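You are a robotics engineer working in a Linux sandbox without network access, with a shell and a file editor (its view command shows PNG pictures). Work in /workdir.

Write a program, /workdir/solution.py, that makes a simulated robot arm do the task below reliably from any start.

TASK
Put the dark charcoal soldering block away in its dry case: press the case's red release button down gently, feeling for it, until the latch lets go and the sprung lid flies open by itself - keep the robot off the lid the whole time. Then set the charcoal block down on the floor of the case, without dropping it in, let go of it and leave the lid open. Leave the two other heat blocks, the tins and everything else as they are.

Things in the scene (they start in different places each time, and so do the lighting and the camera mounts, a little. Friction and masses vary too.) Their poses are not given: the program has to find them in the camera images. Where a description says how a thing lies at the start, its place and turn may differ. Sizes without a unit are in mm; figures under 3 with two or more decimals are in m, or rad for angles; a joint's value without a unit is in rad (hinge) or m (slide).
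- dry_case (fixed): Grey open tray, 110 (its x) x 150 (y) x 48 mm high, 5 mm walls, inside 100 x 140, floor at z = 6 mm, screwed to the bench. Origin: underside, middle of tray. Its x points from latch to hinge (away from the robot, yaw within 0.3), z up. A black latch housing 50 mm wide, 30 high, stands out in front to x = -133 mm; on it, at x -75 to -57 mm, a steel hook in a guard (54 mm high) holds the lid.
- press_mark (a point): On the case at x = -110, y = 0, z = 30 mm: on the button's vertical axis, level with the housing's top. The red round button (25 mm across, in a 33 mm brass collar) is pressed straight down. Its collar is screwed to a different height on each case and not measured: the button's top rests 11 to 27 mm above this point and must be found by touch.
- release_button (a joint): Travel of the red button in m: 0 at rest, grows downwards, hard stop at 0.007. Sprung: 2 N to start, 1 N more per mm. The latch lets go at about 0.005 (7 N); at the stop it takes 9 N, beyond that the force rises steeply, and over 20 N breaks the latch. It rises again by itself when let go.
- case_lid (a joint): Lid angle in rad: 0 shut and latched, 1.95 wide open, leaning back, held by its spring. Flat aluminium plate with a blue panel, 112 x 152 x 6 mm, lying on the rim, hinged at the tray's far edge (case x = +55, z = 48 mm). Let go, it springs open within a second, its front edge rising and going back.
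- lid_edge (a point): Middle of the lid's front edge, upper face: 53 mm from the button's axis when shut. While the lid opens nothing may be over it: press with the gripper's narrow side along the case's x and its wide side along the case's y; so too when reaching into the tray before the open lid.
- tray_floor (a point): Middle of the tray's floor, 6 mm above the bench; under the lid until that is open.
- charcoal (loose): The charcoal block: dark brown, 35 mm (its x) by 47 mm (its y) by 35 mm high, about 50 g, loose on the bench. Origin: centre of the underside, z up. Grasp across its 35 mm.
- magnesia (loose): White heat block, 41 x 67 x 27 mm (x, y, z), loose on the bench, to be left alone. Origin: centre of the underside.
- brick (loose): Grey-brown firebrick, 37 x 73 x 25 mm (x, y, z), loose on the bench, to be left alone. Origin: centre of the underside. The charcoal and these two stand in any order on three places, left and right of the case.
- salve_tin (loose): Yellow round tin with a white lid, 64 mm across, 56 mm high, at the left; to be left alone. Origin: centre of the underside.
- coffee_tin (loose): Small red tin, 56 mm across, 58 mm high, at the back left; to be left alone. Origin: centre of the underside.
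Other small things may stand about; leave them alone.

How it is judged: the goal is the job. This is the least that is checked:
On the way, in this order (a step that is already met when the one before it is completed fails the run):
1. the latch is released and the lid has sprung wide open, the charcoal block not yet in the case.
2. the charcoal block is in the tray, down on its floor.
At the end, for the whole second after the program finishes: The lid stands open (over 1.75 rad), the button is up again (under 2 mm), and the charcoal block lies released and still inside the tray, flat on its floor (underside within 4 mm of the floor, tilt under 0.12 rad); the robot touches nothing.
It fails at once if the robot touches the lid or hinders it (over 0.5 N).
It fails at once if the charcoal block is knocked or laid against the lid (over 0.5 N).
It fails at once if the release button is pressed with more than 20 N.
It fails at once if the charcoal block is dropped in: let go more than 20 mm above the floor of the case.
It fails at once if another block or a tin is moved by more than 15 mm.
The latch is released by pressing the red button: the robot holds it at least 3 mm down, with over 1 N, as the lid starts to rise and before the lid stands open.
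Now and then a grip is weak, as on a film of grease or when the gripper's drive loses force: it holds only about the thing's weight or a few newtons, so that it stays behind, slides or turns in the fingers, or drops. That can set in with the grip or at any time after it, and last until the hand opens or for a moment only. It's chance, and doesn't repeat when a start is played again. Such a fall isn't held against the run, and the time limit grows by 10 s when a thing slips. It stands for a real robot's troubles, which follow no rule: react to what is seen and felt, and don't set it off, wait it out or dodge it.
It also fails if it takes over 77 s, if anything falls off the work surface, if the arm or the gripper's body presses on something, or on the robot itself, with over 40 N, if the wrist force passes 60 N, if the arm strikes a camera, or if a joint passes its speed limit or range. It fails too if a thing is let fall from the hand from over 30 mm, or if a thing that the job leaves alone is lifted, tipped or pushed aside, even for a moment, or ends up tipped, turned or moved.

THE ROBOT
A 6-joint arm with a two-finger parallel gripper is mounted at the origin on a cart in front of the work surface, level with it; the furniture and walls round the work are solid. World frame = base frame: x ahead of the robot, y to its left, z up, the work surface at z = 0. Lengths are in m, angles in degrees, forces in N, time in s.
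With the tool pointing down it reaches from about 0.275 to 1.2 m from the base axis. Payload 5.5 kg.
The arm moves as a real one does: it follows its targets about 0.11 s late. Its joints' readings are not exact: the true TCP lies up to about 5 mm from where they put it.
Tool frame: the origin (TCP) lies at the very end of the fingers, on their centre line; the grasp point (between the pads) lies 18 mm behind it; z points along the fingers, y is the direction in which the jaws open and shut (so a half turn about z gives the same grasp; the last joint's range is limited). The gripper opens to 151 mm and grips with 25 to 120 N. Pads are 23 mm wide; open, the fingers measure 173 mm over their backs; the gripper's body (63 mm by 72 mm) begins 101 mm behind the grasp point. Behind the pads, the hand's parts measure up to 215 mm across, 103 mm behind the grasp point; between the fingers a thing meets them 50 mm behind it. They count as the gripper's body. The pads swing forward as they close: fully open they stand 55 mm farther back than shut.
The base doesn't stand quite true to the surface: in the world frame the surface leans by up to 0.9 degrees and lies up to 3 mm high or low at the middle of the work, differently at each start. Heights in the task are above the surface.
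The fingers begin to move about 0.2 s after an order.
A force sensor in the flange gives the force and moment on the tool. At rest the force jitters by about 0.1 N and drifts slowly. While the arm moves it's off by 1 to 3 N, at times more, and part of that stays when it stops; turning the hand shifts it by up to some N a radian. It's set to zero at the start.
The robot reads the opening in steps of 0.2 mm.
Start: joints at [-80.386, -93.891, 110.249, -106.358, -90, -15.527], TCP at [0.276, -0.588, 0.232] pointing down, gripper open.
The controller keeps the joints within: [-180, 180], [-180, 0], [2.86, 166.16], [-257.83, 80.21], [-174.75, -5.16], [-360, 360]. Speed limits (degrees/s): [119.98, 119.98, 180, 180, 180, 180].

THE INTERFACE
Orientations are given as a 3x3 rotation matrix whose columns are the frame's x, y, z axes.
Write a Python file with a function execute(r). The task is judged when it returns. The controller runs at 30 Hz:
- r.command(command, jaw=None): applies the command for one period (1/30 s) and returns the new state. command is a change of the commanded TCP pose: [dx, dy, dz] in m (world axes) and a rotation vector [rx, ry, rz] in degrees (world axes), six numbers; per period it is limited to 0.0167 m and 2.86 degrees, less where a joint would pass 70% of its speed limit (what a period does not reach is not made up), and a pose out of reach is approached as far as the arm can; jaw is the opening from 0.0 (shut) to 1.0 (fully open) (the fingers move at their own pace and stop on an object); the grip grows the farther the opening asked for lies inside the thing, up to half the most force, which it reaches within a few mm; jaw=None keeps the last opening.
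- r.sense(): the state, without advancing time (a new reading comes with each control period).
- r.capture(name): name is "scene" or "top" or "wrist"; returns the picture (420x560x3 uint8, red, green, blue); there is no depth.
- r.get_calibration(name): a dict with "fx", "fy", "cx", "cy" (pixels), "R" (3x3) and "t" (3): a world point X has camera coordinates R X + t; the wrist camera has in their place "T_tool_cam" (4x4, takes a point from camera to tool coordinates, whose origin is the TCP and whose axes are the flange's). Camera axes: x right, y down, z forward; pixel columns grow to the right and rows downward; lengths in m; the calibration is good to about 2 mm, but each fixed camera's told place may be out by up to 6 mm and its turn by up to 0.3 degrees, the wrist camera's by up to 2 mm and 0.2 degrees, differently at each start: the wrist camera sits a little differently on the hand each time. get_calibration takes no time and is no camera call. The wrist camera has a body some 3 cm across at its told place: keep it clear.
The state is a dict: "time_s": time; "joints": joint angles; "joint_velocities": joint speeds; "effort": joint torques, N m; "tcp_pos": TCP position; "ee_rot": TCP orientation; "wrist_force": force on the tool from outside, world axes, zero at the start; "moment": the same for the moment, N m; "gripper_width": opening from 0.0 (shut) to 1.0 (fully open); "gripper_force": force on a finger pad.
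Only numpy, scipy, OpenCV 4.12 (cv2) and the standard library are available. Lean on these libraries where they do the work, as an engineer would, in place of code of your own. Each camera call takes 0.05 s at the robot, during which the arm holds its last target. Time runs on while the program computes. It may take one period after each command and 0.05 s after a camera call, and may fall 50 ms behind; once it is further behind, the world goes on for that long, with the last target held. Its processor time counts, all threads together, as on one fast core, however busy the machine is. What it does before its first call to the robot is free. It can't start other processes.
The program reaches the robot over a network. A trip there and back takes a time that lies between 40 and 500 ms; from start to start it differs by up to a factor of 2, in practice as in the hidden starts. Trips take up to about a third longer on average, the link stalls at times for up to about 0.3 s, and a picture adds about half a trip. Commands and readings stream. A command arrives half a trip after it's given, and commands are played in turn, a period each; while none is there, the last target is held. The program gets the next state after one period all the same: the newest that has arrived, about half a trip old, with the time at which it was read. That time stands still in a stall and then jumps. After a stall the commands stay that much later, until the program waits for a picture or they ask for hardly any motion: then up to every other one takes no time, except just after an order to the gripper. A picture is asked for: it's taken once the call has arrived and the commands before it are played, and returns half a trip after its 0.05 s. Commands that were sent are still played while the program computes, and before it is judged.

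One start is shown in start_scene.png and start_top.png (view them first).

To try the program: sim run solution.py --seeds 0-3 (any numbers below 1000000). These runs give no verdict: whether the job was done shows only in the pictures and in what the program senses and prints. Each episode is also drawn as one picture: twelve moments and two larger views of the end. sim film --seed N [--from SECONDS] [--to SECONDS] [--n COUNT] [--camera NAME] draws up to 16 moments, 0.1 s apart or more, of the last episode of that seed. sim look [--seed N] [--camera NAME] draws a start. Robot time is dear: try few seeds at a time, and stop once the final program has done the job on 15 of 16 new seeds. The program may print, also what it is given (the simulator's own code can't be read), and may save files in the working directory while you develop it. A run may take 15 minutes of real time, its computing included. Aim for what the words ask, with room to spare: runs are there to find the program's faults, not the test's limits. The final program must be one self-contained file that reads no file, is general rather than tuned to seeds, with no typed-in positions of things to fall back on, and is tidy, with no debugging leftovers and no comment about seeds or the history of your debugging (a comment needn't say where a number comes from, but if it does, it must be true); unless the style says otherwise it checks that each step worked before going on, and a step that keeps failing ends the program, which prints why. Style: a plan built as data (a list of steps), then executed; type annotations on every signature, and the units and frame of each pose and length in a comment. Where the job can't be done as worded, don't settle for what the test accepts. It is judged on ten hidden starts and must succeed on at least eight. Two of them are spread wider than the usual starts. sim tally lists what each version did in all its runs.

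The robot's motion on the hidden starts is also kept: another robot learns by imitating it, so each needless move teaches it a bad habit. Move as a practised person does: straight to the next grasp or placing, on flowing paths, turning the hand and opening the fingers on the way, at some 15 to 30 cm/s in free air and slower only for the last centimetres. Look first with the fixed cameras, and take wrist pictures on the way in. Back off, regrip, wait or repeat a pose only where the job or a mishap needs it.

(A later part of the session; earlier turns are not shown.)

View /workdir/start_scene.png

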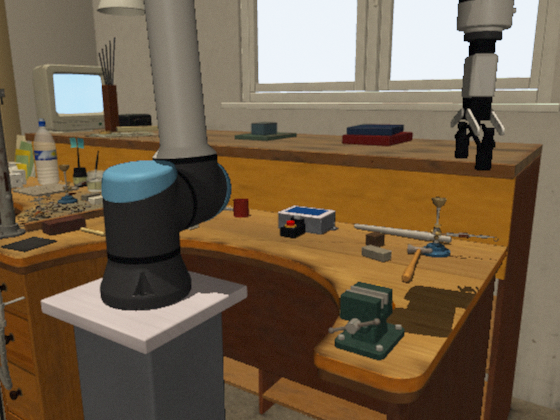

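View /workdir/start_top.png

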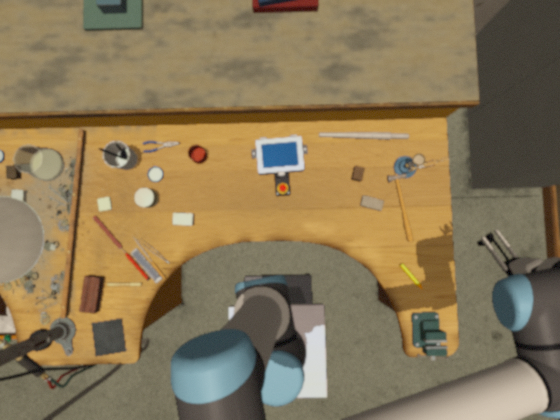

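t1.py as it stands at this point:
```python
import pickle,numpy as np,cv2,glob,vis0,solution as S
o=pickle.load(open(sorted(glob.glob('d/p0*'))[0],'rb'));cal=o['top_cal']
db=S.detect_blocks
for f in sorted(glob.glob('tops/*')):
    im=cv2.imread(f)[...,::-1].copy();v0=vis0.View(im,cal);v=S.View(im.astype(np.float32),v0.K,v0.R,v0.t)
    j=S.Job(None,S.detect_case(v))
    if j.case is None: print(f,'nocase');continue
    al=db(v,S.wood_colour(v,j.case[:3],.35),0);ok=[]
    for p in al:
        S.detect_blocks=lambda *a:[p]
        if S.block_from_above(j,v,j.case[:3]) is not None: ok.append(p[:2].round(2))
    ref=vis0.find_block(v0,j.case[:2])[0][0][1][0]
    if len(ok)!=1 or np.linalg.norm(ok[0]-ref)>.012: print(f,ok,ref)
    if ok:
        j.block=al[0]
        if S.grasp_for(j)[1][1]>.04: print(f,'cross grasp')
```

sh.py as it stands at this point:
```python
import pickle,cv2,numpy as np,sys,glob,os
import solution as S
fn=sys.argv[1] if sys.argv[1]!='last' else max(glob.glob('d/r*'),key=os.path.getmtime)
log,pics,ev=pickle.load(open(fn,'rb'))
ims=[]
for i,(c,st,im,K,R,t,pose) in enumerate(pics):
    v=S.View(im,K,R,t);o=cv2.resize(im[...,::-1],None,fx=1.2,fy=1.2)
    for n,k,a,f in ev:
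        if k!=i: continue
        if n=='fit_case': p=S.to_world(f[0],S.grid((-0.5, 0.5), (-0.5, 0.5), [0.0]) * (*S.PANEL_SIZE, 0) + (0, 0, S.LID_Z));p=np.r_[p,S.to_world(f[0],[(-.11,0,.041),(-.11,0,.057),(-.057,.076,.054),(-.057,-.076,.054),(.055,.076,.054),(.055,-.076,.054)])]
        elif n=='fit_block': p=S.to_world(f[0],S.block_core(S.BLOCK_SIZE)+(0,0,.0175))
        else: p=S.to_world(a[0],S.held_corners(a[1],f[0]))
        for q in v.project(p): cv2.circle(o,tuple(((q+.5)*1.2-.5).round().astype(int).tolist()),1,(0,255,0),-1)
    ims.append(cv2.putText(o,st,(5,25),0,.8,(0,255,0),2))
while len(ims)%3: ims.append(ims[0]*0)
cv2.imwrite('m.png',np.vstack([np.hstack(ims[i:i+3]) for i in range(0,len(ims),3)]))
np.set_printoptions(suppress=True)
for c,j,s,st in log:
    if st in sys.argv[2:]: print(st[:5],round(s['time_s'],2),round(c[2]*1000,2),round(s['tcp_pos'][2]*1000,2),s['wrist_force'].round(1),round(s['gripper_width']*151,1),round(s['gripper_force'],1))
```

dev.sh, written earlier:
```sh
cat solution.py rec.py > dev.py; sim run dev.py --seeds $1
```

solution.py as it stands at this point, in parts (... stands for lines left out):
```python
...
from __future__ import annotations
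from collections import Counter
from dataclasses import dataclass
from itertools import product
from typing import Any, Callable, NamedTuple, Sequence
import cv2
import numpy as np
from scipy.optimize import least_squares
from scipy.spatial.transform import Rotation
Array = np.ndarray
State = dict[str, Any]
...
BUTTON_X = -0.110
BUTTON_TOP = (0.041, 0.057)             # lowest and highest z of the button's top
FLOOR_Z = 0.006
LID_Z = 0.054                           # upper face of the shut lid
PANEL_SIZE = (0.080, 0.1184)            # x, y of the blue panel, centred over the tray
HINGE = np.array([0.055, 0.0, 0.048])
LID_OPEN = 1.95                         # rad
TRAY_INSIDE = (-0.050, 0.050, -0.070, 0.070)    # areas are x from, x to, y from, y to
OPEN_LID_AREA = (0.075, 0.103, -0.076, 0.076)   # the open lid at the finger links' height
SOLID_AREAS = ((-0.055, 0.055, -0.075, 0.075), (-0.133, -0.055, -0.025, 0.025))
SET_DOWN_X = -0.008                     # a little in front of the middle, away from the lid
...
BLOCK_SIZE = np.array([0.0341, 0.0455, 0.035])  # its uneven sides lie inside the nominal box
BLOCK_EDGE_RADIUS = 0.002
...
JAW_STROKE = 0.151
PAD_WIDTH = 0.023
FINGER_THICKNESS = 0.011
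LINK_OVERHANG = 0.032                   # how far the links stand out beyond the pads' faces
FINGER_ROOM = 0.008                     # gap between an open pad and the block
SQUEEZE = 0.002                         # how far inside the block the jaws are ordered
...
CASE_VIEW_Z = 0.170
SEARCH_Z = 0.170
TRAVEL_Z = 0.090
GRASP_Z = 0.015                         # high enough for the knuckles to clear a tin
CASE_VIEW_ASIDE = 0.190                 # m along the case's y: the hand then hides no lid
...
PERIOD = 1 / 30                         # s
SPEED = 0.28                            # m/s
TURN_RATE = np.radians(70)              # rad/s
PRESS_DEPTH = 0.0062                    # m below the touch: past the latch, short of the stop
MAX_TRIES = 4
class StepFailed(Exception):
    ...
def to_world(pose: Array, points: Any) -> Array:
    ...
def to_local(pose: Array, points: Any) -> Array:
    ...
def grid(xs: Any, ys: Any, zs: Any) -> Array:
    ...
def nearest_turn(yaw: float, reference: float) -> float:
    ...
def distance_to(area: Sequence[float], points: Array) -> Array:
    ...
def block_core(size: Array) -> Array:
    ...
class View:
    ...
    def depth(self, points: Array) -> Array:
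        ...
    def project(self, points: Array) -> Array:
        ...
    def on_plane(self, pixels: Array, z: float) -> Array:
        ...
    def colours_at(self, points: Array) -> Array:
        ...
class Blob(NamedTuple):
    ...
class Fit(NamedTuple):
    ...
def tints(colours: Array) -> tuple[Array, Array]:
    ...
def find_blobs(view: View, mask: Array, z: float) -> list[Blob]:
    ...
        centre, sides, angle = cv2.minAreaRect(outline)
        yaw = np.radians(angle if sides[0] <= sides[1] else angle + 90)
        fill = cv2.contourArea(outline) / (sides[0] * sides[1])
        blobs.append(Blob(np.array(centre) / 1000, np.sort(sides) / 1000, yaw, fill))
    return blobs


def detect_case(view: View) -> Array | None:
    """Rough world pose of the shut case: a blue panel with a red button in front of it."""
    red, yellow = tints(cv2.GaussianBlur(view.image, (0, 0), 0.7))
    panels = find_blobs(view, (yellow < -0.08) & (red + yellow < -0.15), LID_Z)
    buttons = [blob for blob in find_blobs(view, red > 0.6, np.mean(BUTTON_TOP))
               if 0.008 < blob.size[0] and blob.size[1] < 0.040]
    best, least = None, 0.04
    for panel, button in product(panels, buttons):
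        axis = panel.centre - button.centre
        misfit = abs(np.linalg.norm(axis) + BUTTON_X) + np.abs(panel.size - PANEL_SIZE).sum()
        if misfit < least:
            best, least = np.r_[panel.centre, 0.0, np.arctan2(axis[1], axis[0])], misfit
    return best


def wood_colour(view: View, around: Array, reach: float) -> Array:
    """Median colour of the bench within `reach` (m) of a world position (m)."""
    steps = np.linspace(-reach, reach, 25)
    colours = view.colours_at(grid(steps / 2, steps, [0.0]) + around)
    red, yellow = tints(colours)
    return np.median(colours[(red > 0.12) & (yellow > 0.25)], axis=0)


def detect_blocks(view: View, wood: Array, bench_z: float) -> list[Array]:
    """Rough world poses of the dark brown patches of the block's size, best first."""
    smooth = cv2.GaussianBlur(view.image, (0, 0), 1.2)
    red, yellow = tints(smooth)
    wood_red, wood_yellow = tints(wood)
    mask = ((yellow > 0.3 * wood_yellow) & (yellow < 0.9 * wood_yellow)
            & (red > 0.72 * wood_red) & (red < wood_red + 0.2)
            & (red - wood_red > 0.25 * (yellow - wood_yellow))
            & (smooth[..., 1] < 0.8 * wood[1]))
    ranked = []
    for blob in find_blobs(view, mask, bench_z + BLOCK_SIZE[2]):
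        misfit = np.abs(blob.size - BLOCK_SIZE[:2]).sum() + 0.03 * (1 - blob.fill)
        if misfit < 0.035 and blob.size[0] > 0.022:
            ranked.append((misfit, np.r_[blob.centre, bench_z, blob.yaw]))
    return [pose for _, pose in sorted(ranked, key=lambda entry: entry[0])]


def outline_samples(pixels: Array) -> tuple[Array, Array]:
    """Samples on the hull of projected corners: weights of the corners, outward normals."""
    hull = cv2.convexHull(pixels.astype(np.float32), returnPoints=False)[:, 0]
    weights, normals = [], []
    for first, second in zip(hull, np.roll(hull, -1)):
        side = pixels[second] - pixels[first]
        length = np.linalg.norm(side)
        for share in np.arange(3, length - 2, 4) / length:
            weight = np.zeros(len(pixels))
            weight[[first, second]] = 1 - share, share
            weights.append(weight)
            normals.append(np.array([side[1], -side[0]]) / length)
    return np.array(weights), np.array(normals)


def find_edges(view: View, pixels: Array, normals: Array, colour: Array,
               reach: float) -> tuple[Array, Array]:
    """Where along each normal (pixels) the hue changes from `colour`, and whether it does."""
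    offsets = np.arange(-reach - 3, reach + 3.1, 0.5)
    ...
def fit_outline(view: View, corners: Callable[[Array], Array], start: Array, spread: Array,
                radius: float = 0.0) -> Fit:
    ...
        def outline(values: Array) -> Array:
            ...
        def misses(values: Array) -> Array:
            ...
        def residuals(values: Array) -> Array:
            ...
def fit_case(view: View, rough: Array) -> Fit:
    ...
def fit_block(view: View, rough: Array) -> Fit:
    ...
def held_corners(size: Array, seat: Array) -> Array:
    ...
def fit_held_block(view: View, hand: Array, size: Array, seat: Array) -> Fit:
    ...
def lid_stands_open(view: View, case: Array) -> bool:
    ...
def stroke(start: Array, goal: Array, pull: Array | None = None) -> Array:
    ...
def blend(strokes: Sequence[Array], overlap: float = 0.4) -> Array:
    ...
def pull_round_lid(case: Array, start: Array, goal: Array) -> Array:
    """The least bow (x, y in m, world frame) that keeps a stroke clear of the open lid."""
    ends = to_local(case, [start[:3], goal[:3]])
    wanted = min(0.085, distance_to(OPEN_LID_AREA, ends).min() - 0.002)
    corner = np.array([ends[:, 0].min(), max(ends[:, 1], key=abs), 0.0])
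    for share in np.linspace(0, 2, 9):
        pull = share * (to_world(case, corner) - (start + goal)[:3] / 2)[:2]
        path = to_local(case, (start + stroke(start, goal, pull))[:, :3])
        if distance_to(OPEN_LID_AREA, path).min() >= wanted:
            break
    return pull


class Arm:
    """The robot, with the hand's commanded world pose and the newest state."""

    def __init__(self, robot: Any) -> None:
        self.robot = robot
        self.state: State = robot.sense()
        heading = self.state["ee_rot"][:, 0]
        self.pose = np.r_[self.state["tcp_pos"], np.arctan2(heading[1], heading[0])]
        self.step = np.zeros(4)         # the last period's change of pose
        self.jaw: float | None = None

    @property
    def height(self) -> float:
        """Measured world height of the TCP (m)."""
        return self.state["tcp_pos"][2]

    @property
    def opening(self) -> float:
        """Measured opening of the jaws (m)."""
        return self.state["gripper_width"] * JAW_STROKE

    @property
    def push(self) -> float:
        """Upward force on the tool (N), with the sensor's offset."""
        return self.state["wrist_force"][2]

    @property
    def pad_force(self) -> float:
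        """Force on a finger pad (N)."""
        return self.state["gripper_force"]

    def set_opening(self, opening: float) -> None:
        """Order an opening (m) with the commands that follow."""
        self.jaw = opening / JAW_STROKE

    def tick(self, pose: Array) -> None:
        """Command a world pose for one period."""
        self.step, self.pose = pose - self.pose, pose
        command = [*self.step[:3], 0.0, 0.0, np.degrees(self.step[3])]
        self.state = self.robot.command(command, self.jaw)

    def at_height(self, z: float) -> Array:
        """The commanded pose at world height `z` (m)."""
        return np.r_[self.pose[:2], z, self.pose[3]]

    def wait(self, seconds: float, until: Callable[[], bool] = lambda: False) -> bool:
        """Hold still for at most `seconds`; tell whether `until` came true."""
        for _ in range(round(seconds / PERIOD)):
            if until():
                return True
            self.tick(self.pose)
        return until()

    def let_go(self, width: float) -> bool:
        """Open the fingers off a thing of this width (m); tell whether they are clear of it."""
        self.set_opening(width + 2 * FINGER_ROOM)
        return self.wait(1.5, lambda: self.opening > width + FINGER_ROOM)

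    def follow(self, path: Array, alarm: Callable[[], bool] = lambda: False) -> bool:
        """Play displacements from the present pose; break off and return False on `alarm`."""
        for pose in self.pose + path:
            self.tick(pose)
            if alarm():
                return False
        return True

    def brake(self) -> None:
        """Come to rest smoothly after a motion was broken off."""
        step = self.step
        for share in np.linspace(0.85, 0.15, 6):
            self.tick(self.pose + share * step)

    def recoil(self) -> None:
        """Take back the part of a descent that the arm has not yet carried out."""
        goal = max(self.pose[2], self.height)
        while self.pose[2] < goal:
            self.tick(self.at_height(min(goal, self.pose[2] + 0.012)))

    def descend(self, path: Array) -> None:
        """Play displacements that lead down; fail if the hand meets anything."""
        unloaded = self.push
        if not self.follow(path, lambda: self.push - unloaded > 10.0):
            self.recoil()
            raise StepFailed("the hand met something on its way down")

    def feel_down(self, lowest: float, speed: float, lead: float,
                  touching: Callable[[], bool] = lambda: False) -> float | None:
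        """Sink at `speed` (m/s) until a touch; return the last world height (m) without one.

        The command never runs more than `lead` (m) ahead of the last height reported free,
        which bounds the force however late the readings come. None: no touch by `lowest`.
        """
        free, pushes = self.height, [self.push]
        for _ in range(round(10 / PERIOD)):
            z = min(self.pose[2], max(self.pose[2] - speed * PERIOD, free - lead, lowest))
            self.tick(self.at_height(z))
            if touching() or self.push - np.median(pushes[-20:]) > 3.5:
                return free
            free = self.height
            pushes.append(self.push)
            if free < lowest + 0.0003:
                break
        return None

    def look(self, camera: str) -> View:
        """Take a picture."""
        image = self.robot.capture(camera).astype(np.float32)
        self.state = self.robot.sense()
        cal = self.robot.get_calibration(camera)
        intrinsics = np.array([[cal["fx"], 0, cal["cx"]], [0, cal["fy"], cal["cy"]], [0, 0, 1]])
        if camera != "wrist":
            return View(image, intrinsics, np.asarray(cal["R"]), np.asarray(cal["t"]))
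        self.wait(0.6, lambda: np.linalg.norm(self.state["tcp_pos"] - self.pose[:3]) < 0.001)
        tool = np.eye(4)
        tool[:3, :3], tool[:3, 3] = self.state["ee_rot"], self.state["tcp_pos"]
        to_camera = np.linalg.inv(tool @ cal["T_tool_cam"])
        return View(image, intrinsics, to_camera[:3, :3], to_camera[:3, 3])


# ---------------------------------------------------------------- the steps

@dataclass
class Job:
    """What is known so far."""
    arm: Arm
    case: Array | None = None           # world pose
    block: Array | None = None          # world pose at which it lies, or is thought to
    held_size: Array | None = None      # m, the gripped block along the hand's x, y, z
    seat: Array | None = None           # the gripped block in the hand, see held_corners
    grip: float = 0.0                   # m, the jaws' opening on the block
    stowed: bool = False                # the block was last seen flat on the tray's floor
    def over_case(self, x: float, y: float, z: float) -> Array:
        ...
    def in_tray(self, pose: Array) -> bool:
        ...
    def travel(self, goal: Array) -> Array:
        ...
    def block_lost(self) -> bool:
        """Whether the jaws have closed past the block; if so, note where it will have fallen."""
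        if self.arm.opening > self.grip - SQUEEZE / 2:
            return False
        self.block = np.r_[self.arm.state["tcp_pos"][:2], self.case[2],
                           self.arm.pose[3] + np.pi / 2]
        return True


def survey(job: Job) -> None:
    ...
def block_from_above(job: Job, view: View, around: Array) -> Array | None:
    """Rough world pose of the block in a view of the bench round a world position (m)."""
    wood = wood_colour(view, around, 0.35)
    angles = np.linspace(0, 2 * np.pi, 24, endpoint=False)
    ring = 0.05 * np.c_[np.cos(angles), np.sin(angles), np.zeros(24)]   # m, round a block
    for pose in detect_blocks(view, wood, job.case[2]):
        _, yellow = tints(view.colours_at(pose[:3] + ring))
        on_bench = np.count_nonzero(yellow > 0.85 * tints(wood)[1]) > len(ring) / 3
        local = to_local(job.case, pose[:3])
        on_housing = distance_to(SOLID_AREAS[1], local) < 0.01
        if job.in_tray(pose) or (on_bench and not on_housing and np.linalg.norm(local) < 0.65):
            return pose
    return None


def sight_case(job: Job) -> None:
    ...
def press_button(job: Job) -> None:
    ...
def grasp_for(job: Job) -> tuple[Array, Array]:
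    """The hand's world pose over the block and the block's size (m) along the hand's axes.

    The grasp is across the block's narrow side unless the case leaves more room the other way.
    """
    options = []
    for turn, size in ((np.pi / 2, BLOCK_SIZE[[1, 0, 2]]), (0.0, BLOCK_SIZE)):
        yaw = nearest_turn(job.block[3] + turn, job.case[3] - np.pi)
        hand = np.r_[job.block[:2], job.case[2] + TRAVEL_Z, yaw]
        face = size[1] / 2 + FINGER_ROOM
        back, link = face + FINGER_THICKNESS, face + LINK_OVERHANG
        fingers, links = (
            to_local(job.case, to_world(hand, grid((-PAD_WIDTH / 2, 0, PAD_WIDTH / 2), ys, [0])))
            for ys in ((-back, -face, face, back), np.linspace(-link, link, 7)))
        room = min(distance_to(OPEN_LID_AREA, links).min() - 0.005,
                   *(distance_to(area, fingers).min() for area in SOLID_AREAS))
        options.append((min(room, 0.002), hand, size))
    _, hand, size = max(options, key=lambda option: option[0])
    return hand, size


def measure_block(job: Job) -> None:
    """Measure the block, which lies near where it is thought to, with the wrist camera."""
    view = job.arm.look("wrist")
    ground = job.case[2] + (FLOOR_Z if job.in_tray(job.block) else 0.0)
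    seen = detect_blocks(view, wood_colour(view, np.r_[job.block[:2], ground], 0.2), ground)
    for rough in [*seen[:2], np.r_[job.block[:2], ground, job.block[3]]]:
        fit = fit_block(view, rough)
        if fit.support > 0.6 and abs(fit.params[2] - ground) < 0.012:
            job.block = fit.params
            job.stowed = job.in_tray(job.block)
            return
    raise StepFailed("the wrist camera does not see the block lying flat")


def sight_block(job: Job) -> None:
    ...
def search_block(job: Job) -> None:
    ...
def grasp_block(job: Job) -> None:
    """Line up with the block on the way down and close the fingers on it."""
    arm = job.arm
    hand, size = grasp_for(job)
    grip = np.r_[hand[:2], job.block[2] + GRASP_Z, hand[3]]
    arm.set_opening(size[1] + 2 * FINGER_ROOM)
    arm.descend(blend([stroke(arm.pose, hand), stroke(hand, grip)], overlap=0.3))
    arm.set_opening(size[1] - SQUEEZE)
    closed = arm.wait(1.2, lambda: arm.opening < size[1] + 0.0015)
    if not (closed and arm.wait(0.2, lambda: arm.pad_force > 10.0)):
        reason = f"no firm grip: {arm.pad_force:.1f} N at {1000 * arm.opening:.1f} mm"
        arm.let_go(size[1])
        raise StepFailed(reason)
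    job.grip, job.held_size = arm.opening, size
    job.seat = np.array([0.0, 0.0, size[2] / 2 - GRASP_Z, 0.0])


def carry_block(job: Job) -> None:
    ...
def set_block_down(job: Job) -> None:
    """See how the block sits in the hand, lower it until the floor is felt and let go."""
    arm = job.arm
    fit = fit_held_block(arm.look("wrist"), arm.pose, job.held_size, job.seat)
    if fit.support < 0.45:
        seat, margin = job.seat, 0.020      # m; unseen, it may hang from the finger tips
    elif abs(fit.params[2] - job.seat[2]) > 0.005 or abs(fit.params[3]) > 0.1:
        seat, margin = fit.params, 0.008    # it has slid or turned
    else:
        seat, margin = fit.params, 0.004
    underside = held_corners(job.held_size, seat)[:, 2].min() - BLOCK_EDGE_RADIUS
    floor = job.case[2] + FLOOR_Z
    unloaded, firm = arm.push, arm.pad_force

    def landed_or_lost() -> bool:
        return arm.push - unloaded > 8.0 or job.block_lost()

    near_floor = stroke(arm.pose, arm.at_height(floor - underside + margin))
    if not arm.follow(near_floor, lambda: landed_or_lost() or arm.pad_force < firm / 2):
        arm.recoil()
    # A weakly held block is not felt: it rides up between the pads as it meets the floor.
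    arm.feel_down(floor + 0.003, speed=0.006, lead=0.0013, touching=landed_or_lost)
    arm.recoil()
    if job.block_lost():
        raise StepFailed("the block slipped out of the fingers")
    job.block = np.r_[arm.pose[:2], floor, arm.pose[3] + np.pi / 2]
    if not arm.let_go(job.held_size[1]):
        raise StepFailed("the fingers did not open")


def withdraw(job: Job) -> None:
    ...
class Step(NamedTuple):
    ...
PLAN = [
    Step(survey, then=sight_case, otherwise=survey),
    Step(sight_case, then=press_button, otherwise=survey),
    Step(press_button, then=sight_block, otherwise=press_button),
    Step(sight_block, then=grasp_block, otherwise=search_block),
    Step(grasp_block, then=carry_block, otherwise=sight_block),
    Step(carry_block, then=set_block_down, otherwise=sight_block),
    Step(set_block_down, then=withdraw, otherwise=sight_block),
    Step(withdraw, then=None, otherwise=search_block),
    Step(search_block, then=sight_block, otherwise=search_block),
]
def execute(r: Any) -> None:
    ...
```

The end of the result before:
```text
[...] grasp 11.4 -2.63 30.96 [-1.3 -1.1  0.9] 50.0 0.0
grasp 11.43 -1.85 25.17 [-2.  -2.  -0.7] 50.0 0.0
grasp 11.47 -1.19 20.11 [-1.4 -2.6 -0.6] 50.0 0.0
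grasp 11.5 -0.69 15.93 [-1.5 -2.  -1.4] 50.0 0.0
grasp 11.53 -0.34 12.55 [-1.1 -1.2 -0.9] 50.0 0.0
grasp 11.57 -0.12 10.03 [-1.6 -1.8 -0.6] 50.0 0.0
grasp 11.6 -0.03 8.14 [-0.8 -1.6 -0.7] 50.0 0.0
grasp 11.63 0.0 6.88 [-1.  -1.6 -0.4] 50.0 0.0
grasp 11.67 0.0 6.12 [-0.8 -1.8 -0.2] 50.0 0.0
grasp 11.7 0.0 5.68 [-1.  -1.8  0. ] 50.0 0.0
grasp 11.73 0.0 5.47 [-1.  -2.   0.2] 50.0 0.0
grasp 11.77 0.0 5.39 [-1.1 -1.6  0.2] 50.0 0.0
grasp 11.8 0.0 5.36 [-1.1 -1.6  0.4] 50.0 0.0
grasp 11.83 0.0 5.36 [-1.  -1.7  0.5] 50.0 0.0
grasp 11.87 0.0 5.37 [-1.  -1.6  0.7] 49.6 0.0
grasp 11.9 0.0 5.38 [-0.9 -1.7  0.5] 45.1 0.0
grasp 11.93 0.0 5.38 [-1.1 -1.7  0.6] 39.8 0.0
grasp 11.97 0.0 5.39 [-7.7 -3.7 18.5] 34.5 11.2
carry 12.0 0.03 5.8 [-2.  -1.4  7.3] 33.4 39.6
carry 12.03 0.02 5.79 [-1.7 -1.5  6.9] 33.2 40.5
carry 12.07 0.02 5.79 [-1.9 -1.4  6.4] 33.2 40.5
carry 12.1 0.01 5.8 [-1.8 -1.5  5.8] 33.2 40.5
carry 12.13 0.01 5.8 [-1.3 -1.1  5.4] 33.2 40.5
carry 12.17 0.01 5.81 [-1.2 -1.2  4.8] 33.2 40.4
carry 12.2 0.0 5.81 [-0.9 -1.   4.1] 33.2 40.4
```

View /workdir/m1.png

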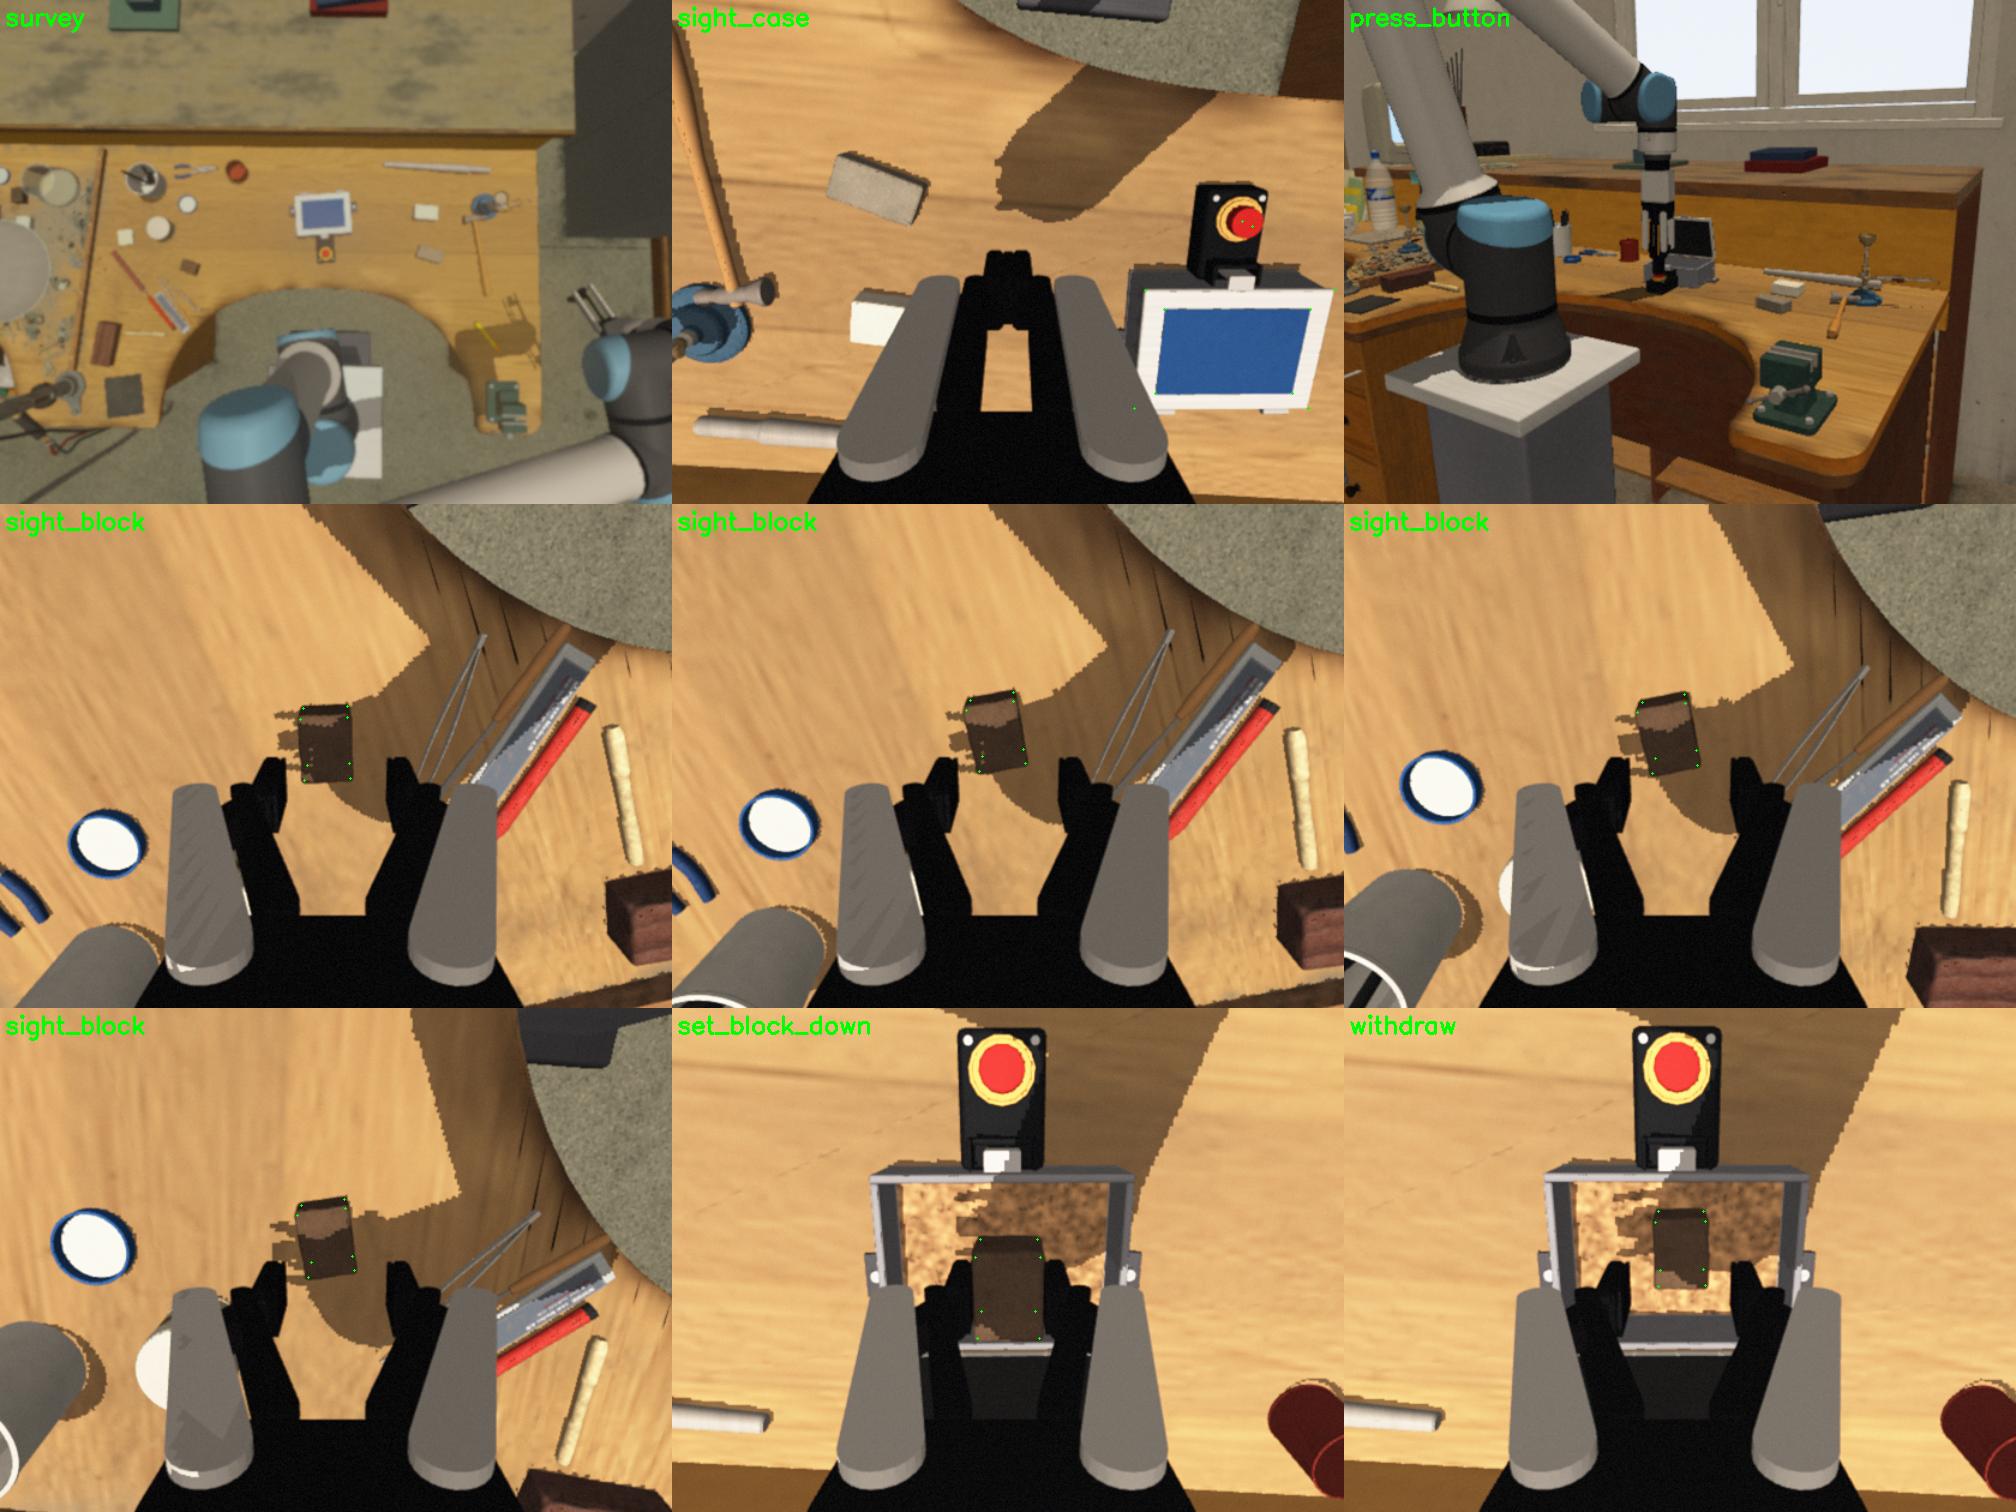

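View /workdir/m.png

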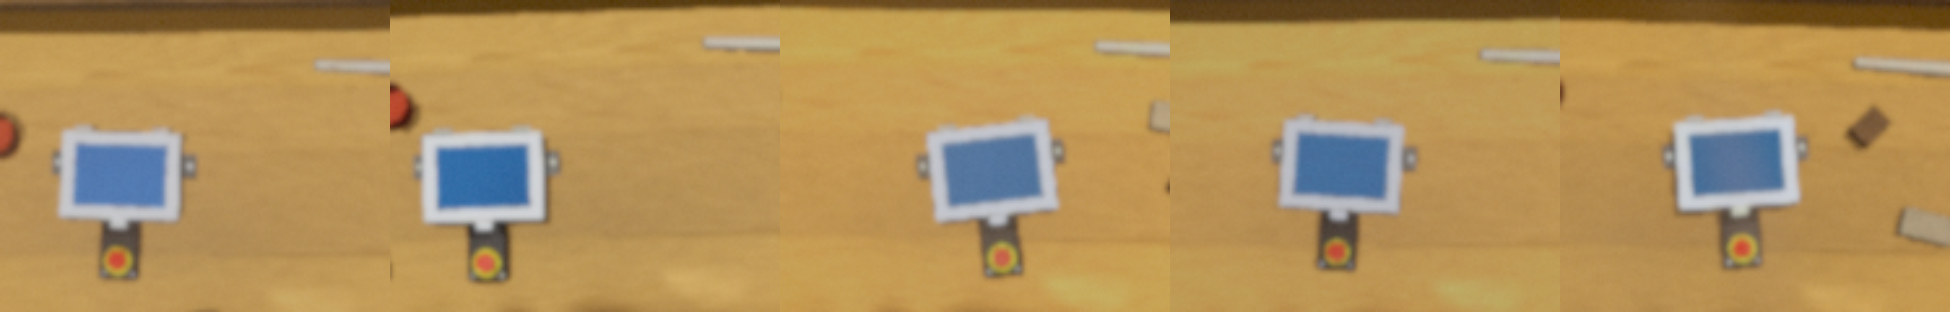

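```bash
cd /workdir; python3 - <<'E'
s=open('solution.py').read()
def rep(a,b):
    global s
    assert s.count(a)==1,a
    s=s.replace(a,b)
i=s.index("def detect_case");j=s.index("def wood_colour")
s=s[:i]+'''def detect_case(view: View) -> Array | None:
    """Rough world pose of the shut case: a blue panel with a red button in front of it."""
    red, yellow = tints(cv2.GaussianBlur(view.image, (0, 0), 0.7))
    steps = np.linspace(-0.018, 0.018, 13)
    round_button = grid(BUTTON_X + steps, steps, [np.mean(BUTTON_TOP)])
    best, least = None, 0.035
    for blueness in (0.45, 0.2, 0.05):      # glare washes the blue out
        for panel in find_blobs(view, (red + yellow < -blueness) & (yellow < 0), LID_Z):
            misfit = np.abs(panel.size - PANEL_SIZE).sum() + 0.05 * (1 - panel.fill)
            if misfit >= least:
                continue
            pose = np.r_[panel.centre, 0.0, nearest_turn(panel.yaw, 0.0)]
            if np.any(tints(view.colours_at(to_world(pose, round_button)))[0] > 0.42):
                best, least = pose, misfit
    return best


'''+s[j:]
rep('''        if self.arm.opening > self.grip - SQUEEZE / 2:
''','''        if self.arm.opening > self.held_size[1] - 0.7 * SQUEEZE or self.arm.pad_force > 5.0:
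''')
rep("    grip: float = 0.0                   # m, the jaws' opening on the block\n","")
rep("    job.grip, job.held_size = arm.opening, size\n","    job.held_size = size\n")
rep('''    arm.set_opening(size[1] - SQUEEZE)
''','''    for left in np.linspace(0.9, 0.0, 10) ** 2:     # slowing down as the pads meet the block
        arm.set_opening(size[1] - SQUEEZE + left * (2 * FINGER_ROOM + SQUEEZE))
        arm.tick(arm.pose)
''')
rep('''    closed = arm.wait(1.2, lambda: arm.opening < size[1] + 0.0015)
    if not (closed and arm.wait(0.2, lambda: arm.pad_force > 10.0)):
''','''    if not arm.wait(0.6, lambda: arm.pad_force > 15.0 and arm.opening < size[1] + 0.002):
''')
rep('''    options = []
''','''    square = job.case[3] - np.pi
    heading = np.clip(job.arm.pose[3], square - 0.35, square + 0.35)    # rad; saves a half turn
    options = []
''')
rep("nearest_turn(job.block[3] + turn, job.case[3] - np.pi)","nearest_turn(job.block[3] + turn, heading)")
rep("abs(fit.params[2] - ground) < 0.012","abs(fit.params[2] - ground) < 0.018")
rep("fit.params, 0.008    #","fit.params, 0.009    #")
rep("fit.params, 0.004\n","fit.params, 0.0055\n")
rep("speed=0.006, lead=0.0013","speed=0.007, lead=0.0015")
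open('solution.py','w').write(s)
E
cat > t1.py <<'E'
import pickle,numpy as np,cv2,glob,vis0,solution as S,time,types
o=pickle.load(open(sorted(glob.glob('d/p0*'))[0],'rb'));cal=o['top_cal']
bad={};T=0
for f in sorted(glob.glob('tops/*')):
    im=cv2.imread(f)[...,::-1].copy();v0=vis0.View(im,cal);ref=None
    for name,g in dict(plain=lambda a:a,dark=lambda a:a*.6,bright=lambda a:a*1.25,veil=lambda a:a*.85+25,warm=lambda a:a*[1.08,1,.9],cool=lambda a:a*[.92,1,1.1]).items():
        v=S.View(np.clip(g(im.astype(np.float32)),0,255).astype(np.float32),v0.K,v0.R,v0.t)
        t=time.time();j=S.Job(None,S.detect_case(v));T=max(T,time.time()-t)
        if j.case is None: bad.setdefault(name+' case',[]).append(f[6:-4]);continue
        b=S.block_from_above(j,v,j.case[:3])
        if ref is None:
            ref=vis0.find_block(v0,j.case[:2])[0][0][1][0]
            j.block=b;j.arm=types.SimpleNamespace(pose=j.over_case(0,0,0))
            if abs(j.case[3])>.34 or S.grasp_for(j)[1][1]>.04:print(f,j.case)
        if b is None or np.linalg.norm(b[:2]-ref)>.012: bad.setdefault(name+' block',[]).append(f[6:-4]+('N' if b is None else ''))
print(bad,T)
for fn in glob.glob('d/r*'):
    log,pics,ev=pickle.load(open(fn,'rb'));v=S.View(pics[1][2].astype(np.float32),*pics[1][3:6]);print((S.detect_case(v)-ev[0][3][0]).round(3))
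E
python3 t1.py; sh dev.sh 71;python3 sh.py last grasp_block carry_block | awk '$2>8.7 && $2<9.8'
```

```text
tops/s177.png [ 0.58160815 -0.09316732  0.          0.02311653]
{'veil block': ['110N', '123', '141', '146', '162N', '168', '20', '23N', '30N', '44', '45', '68', '76', '87', '94'], 'plain block': ['177'], 'dark block': ['177'], 'cool block': ['177', '78N'], 'warm block': ['46']} 0.043969154357910156
[-0.002 -0.003  0.004  0.005]
[ 0.001  0.001 -0.002  0.001]
[-0.    -0.001  0.001  0.001]
[ 0.001  0.    -0.001  0.   ]
[ 0.  0. -0. -0.]
[-0.002 -0.003  0.005 -0.006]
[-0.002 -0.003  0.005 -0.003]
seed 71: ran (19.17 s, 0.05 s of it while the program computed)
  peaks (forces smoothed over 0.04 s; joint_speed as a share of its limit): {'wrist_N': 13.53, 'joint_speed': 0.54}
  printed:
    survey 0.0 | sight_case 0.1 |    fit_case [574.5   9.8  -5.    4.6] 0.99 0.040s
    press_button 2.43 |    feel from 60.0 touch 47.4 dt 1.1 pad 2.3
    sight_block 5.57 |    fit_block [423.7 384.3 -11.4 161.6] 1.0 0.028s
    grasp_block 7.9 | carry_block 9.33 | carry_block failed: the block slipped out of the fingers
    sight_block 10.1 |    fit_block [423.2 385.6 -11.3 161.7] 1.0 0.040s
    grasp_block 10.57 | carry_block 11.97 | set_block_down 14.47 |    fit_held_block [ 0.5 -1.2  3.1 -0.4] 0.97 0.060s
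       feel from 21.0 touch 15.1 dt 1.1 pad 42.2
    withdraw 16.83 |    fit_block [5.661e+02 1.010e+01 1.000e-01 9.530e+01] 1.0 0.058s
    Done: the charcoal block lies in the open case.
    d/r42414120163.pkl
seed 71 drawn, picture: /workdir/pics/film_11_71.png
1 run
grasp 8.73 -0.7 14.31 [-1.6 -2.1 -0.6] 50.0 0.0
grasp 8.77 -0.34 10.89 [-1.9 -2.1 -0.7] 50.0 0.0
grasp 8.8 -0.13 8.29 [-1.2 -2.3 -1.2] 50.0 0.0
grasp 8.83 -0.03 6.4 [-1.5 -2.1 -0.4] 50.0 0.0
grasp 8.87 0.0 5.11 [-1.4 -2.1 -0.1] 50.0 0.0
grasp 8.9 0.0 4.32 [-1.2 -1.8  0.1] 50.0 0.0
grasp 8.93 0.0 3.89 [-1.4 -1.8  0.2] 50.0 0.0
grasp 8.97 0.0 3.67 [-1.3 -1.7  0.1] 50.0 0.0
grasp 9.0 0.0 3.59 [-1.1 -1.9  0.4] 50.0 0.0
grasp 9.03 0.0 3.56 [-1.2 -2.   0.4] 50.0 0.0
grasp 9.07 0.0 3.56 [-1.3 -1.8  0.5] 50.0 0.0
grasp 9.1 0.0 3.56 [-1.2 -1.9  0.4] 49.6 0.0
grasp 9.13 0.0 3.57 [-1.3 -1.9  0.3] 46.5 0.0
grasp 9.17 0.0 3.59 [-1.2 -1.8  0.3] 43.4 0.0
grasp 9.2 0.0 3.58 [-1.1 -1.7  0.4] 40.5 0.0
grasp 9.23 0.0 3.58 [-1.3 -1.7  0.5] 38.3 0.0
grasp 9.27 0.0 3.59 [-0.7 -2.   0.6] 36.1 0.2
grasp 9.3 0.0 3.6 [-6.  -3.1 15.8] 34.7 10.9
grasp 9.33 0.0 3.82 [-4.9 -2.5 12.7] 34.1 25.4
carry 9.37 0.03 3.93 [-4.1 -2.4 11.5] 33.6 35.8
carry 9.4 0.13 3.98 [-3.3 -2.4  9.1] 33.4 40.6
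carry 9.43 0.34 4.0 [-3.1 -2.2  7.5] 33.4 41.7
carry 9.47 0.7 4.01 [-2.8 -2.1  7. ] 33.4 41.7
carry 9.5 1.22 4.0 [-1.2 -1.4  2.5] 33.4 42.0
carry 9.53 1.88 4.04 [-1.  -1.4  1. ] 33.4 41.8
carry 9.57 2.68 4.16 [-1.6 -1.8 -0.6] 34.1 24.3
carry 9.6 3.58 4.59 [-1.6 -1.8 -0.7] 34.5 8.1
carry 9.63 4.52 5.47 [-1.3 -1.5 -1.1] 34.7 6.4
carry 9.67 5.44 6.91 [-0.5 -1.4 -1.5] 34.7 5.8
carry 9.7 6.24 9.05 [-1.7 -1.8 -2.1] 34.7 5.6
carry 9.73 6.82 11.97 [-2.  -1.9 -2. ] 34.7 5.3
carry 9.77 7.13 15.75 [-1.1 -1.8 -2. ] 34.7 4.9
```

```bash
cd /workdir; python3 - <<'E'
import pickle,numpy as np,cv2,glob,vis0,solution as S
np.set_printoptions(suppress=True,precision=2)
o=pickle.load(open(sorted(glob.glob('d/p0*'))[0],'rb'));cal=o['top_cal']
ims=[]
for i in (177,110,162,78,46,20,123,146):
    im=cv2.imread(f'tops/s{i}.png')[...,::-1].copy();v0=vis0.View(im,cal)
    ims.append(cv2.resize(im[105:265,110:450,::-1],None,fx=2,fy=2))
    for g in (lambda a:a,lambda a:a*.85+25):
        v=S.View(g(im.astype(np.float32)),v0.K,v0.R,v0.t);c=S.detect_case(v);w=S.wood_colour(v,c[:3],.35)
        ref=vis0.find_block(v0,c[:2])[0][0][1][0]
        col=v.colours_at(np.r_[ref,.035][None])[0]
        print(i,ref,np.array(S.tints(w)),np.array(S.tints(col)),round(col[1]/w[1],2),[p[:2] for p in S.detect_blocks(v,w,0)][:3])
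cv2.imwrite('m.png',np.vstack([np.hstack(ims[i:i+2]) for i in range(0,8,2)]))
E
```

View /workdir/m.png

```text
177 [ 0.42 -0.22] [0.25 0.57] [0.29 0.41] 0.57 [array([0.56, 0.01]), array([ 0.42, -0.22]), array([0.6 , 0.84])]
177 [ 0.42 -0.22] [0.21 0.44] [0.22 0.28] 0.65 [array([ 0.42, -0.22]), array([ 0.49, -0.06]), array([0.61, 0.25])]
110 [0.46 0.37] [0.25 0.61] [0.28 0.41] 0.6 [array([0.46, 0.37]), array([0.61, 0.84])]
110 [0.46 0.37] [0.21 0.46] [0.21 0.28] 0.68 [array([0.61, 0.85])]
162 [ 0.51 -0.24] [0.25 0.55] [0.27 0.35] 0.63 [array([ 0.51, -0.24]), array([0.61, 0.82]), array([0.17, 0.87])]
162 [ 0.51 -0.24] [0.21 0.42] [0.2  0.25] 0.7 [array([0.61, 0.82])]
78 [0.43 0.23] [0.18 0.45] [0.22 0.29] 0.61 [array([0.43, 0.23]), array([0.66, 0.81]), array([ 0.81, -0.67])]
78 [0.43 0.23] [0.15 0.36] [0.17 0.21] 0.67 [array([0.43, 0.23]), array([0.66, 0.81]), array([0.6 , 0.85])]
46 [ 0.46 -0.25] [0.25 0.58] [0.29 0.4 ] 0.62 [array([ 0.45, -0.25]), array([0.61, 0.84])]
46 [ 0.46 -0.25] [0.21 0.45] [0.22 0.28] 0.69 [array([ 0.46, -0.25])]
20 [0.4  0.38] [0.25 0.54] [0.28 0.34] 0.62 [array([0.59, 0.86]), array([0.41, 0.38])]
20 [0.4  0.38] [0.2  0.41] [0.21 0.23] 0.69 [array([0.59, 0.86]), array([0.65, 0.6 ]), array([0.43, 0.63])]
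123 [0.48 0.18] [0.25 0.56] [0.27 0.39] 0.64 [array([0.48, 0.18]), array([0.63, 0.85])]
123 [0.48 0.18] [0.21 0.43] [0.21 0.28] 0.7 [array([0.64, 0.85]), array([0.56, 0.4 ]), array([0.48, 0.17])]
146 [0.44 0.4 ] [0.25 0.55] [0.27 0.39] 0.63 [array([0.44, 0.4 ]), array([0.65, 0.8 ]), array([ 0.46, -0.04])]
146 [0.44 0.4 ] [0.21 0.42] [0.2  0.26] 0.7 [array([ 0.51, -0.38]), array([ 0.47, -0.04]), array([0.57, 0.31])]
```

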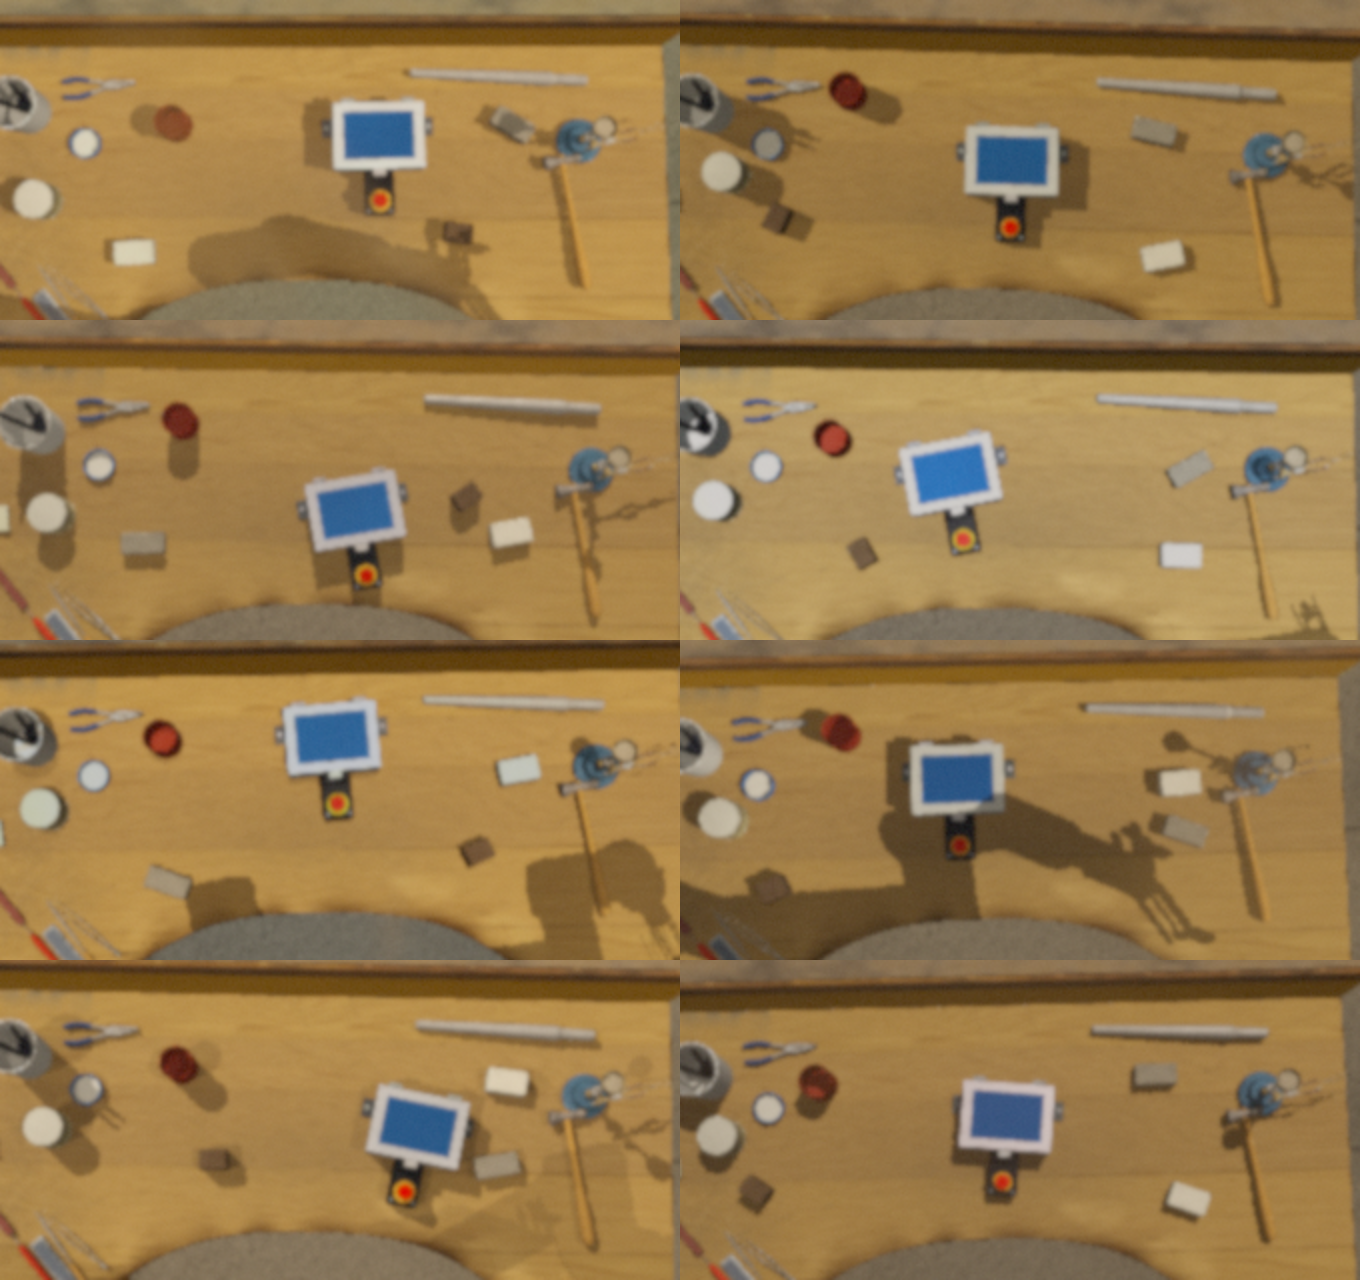

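```bash
cd /workdir; python3 - <<'E'
s=open('solution.py').read()
i=s.index("def detect_blocks");j=s.index("def outline_samples")
s=s[:i]+'''def detect_blocks(view: View, wood: Array, bench_z: float) -> list[Array]:
    """Rough world poses of the dark brown patches of the block's size, best first.

    The block is darker than the wood, as red and about two thirds as yellow.
    """
    smooth = cv2.GaussianBlur(view.image, (0, 0), 1.2)
    red, yellow = tints(smooth)
    wood_red, wood_yellow = tints(wood)
    red, yellow = red - wood_red, yellow / wood_yellow
    brown = ((yellow > 0.3) & (red > 0.16 * (yellow - 1)) & (red < 0.2)
             & (smooth[..., 1] < 0.8 * wood[1]))
    top = bench_z + BLOCK_SIZE[2]
    ranked = []
    for yellowest in (0.9, 0.8, 0.7):       # the lower limits part the block from deep shadows
        for blob in find_blobs(view, brown & (yellow < yellowest), top):
            misfit = np.abs(blob.size - BLOCK_SIZE[:2]).sum() + 0.03 * (1 - blob.fill)
            if misfit > 0.035 or blob.size[0] < 0.022:
                continue
            middle = grid(*[(-0.005, 0, 0.005)] * 2, [top]) + (*blob.centre, 0)
            own_red, own_yellow = tints(view.colours_at(middle).mean(axis=0))
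            misfit += 0.1 * max(own_yellow / wood_yellow - 0.72, 0)
            misfit += 0.3 * max(wood_red + 0.01 - own_red, 0)
            ranked.append((misfit, np.r_[blob.centre, bench_z, blob.yaw]))
    poses: list[Array] = []
    for _, pose in sorted(ranked, key=lambda entry: entry[0]):
        if all(np.linalg.norm(pose[:2] - other[:2]) > 0.02 for other in poses):
            poses.append(pose)
    return poses


'''+s[j:]
s=s.replace('''        on_housing = distance_to(SOLID_AREAS[1], local) < 0.01
        if job.in_tray(pose) or (on_bench and not on_housing and np.linalg.norm(local) < 0.65):''','''        off_case = min(distance_to(area, local) for area in SOLID_AREAS) > 0.01
        if job.in_tray(pose) or (on_bench and off_case and np.linalg.norm(local) < 0.65):''')
open('solution.py','w').write(s)
E
for s in $(seq 201 300); do p=$(sim look --seed $s --camera top | awk '{print $2}'); mv $p tops/s$s.png; done;python3 t1.py | head -5
cat > t2.py <<'E'
import pickle,numpy as np,glob,solution as S,time
np.set_printoptions(suppress=True,precision=1)
for fn in sorted(glob.glob('d/r*')):
    log,pics,ev=pickle.load(open(fn,'rb'))
    for n,k,a,f in ev:
        if n!='fit_block':continue
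        v=S.View(pics[k][2].astype(np.float32),*pics[k][3:6]);t=time.process_time();d=S.detect_blocks(v,S.wood_colour(v,f[0][:3],.2),f[0][2]);t=time.process_time()-t
        print(fn,pics[k][1],len(d),[(p-f[0])[:2]*1000 for p in d[:2]],round(f[1],2),round(t,3))
E
python3 t2.py
```

```text
tops/s283.png [ 0.58891327 -0.13716908  0.         -0.3411745 ]
{'warm block': ['34'], 'cool block': ['78N']} 0.1171267032623291
[-0.002 -0.003  0.004  0.005]
[-0.003 -0.003  0.005  0.006]
[ 0.001  0.001 -0.002  0.001]
d/r22079534890.pkl sight_block 2 [array([-3.8, -1. ]), array([100.7, 278.4])] 1.0 0.042
d/r22079534890.pkl withdraw 1 [array([-3.5,  1. ])] 0.96 0.039
d/r26445453504.pkl sight_block 1 [array([-3.8,  3.4])] 0.96 0.034
d/r26445453504.pkl withdraw 2 [array([-64.1, -16.1]), array([-126.3,   94.9])] 0.73 0.048
d/r28004452684.pkl sight_block 1 [array([-1.6,  3.7])] 1.0 0.034
d/r28004452684.pkl withdraw 1 [array([-3.8,  0.8])] 0.87 0.035
d/r28021120130.pkl sight_block 1 [array([-1.2,  3.2])] 1.0 0.043
d/r28021120130.pkl withdraw 1 [array([-3.9,  0.3])] 1.0 0.035
d/r42414120163.pkl sight_block 1 [array([-1.2, -3.4])] 1.0 0.036
d/r42414120163.pkl sight_block 2 [array([-1.2, -3.2]), array([-159.5,  268. ])] 1.0 0.037
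d/r42414120163.pkl withdraw 1 [array([-3.9, -0.3])] 1.0 0.035
d/r56224686956.pkl sight_block 2 [array([-4. , -1.2]), array([102.7, 285.3])] 1.0 0.044
d/r56224686956.pkl withdraw 1 [array([-3.3,  1.1])] 0.98 0.035
d/r64663498312.pkl sight_block 1 [array([-1.2, -3.4])] 1.0 0.036
d/r64663498312.pkl sight_block 1 [array([-0.8, -3. ])] 1.0 0.041
d/r64663498312.pkl sight_block 1 [array([-0.3, -2.9])] 1.0 0.038
d/r64663498312.pkl sight_block 1 [array([ 0.5, -3.1])] 1.0 0.037
d/r64663498312.pkl withdraw 1 [array([-4.1, -0.3])] 1.0 0.036
d/r92033060281.pkl sight_block 1 [array([-3.7, -2.1])] 0.96 0.036
d/r92033060281.pkl withdraw 1 [array([-4.3,  0.2])] 0.92 0.035
```

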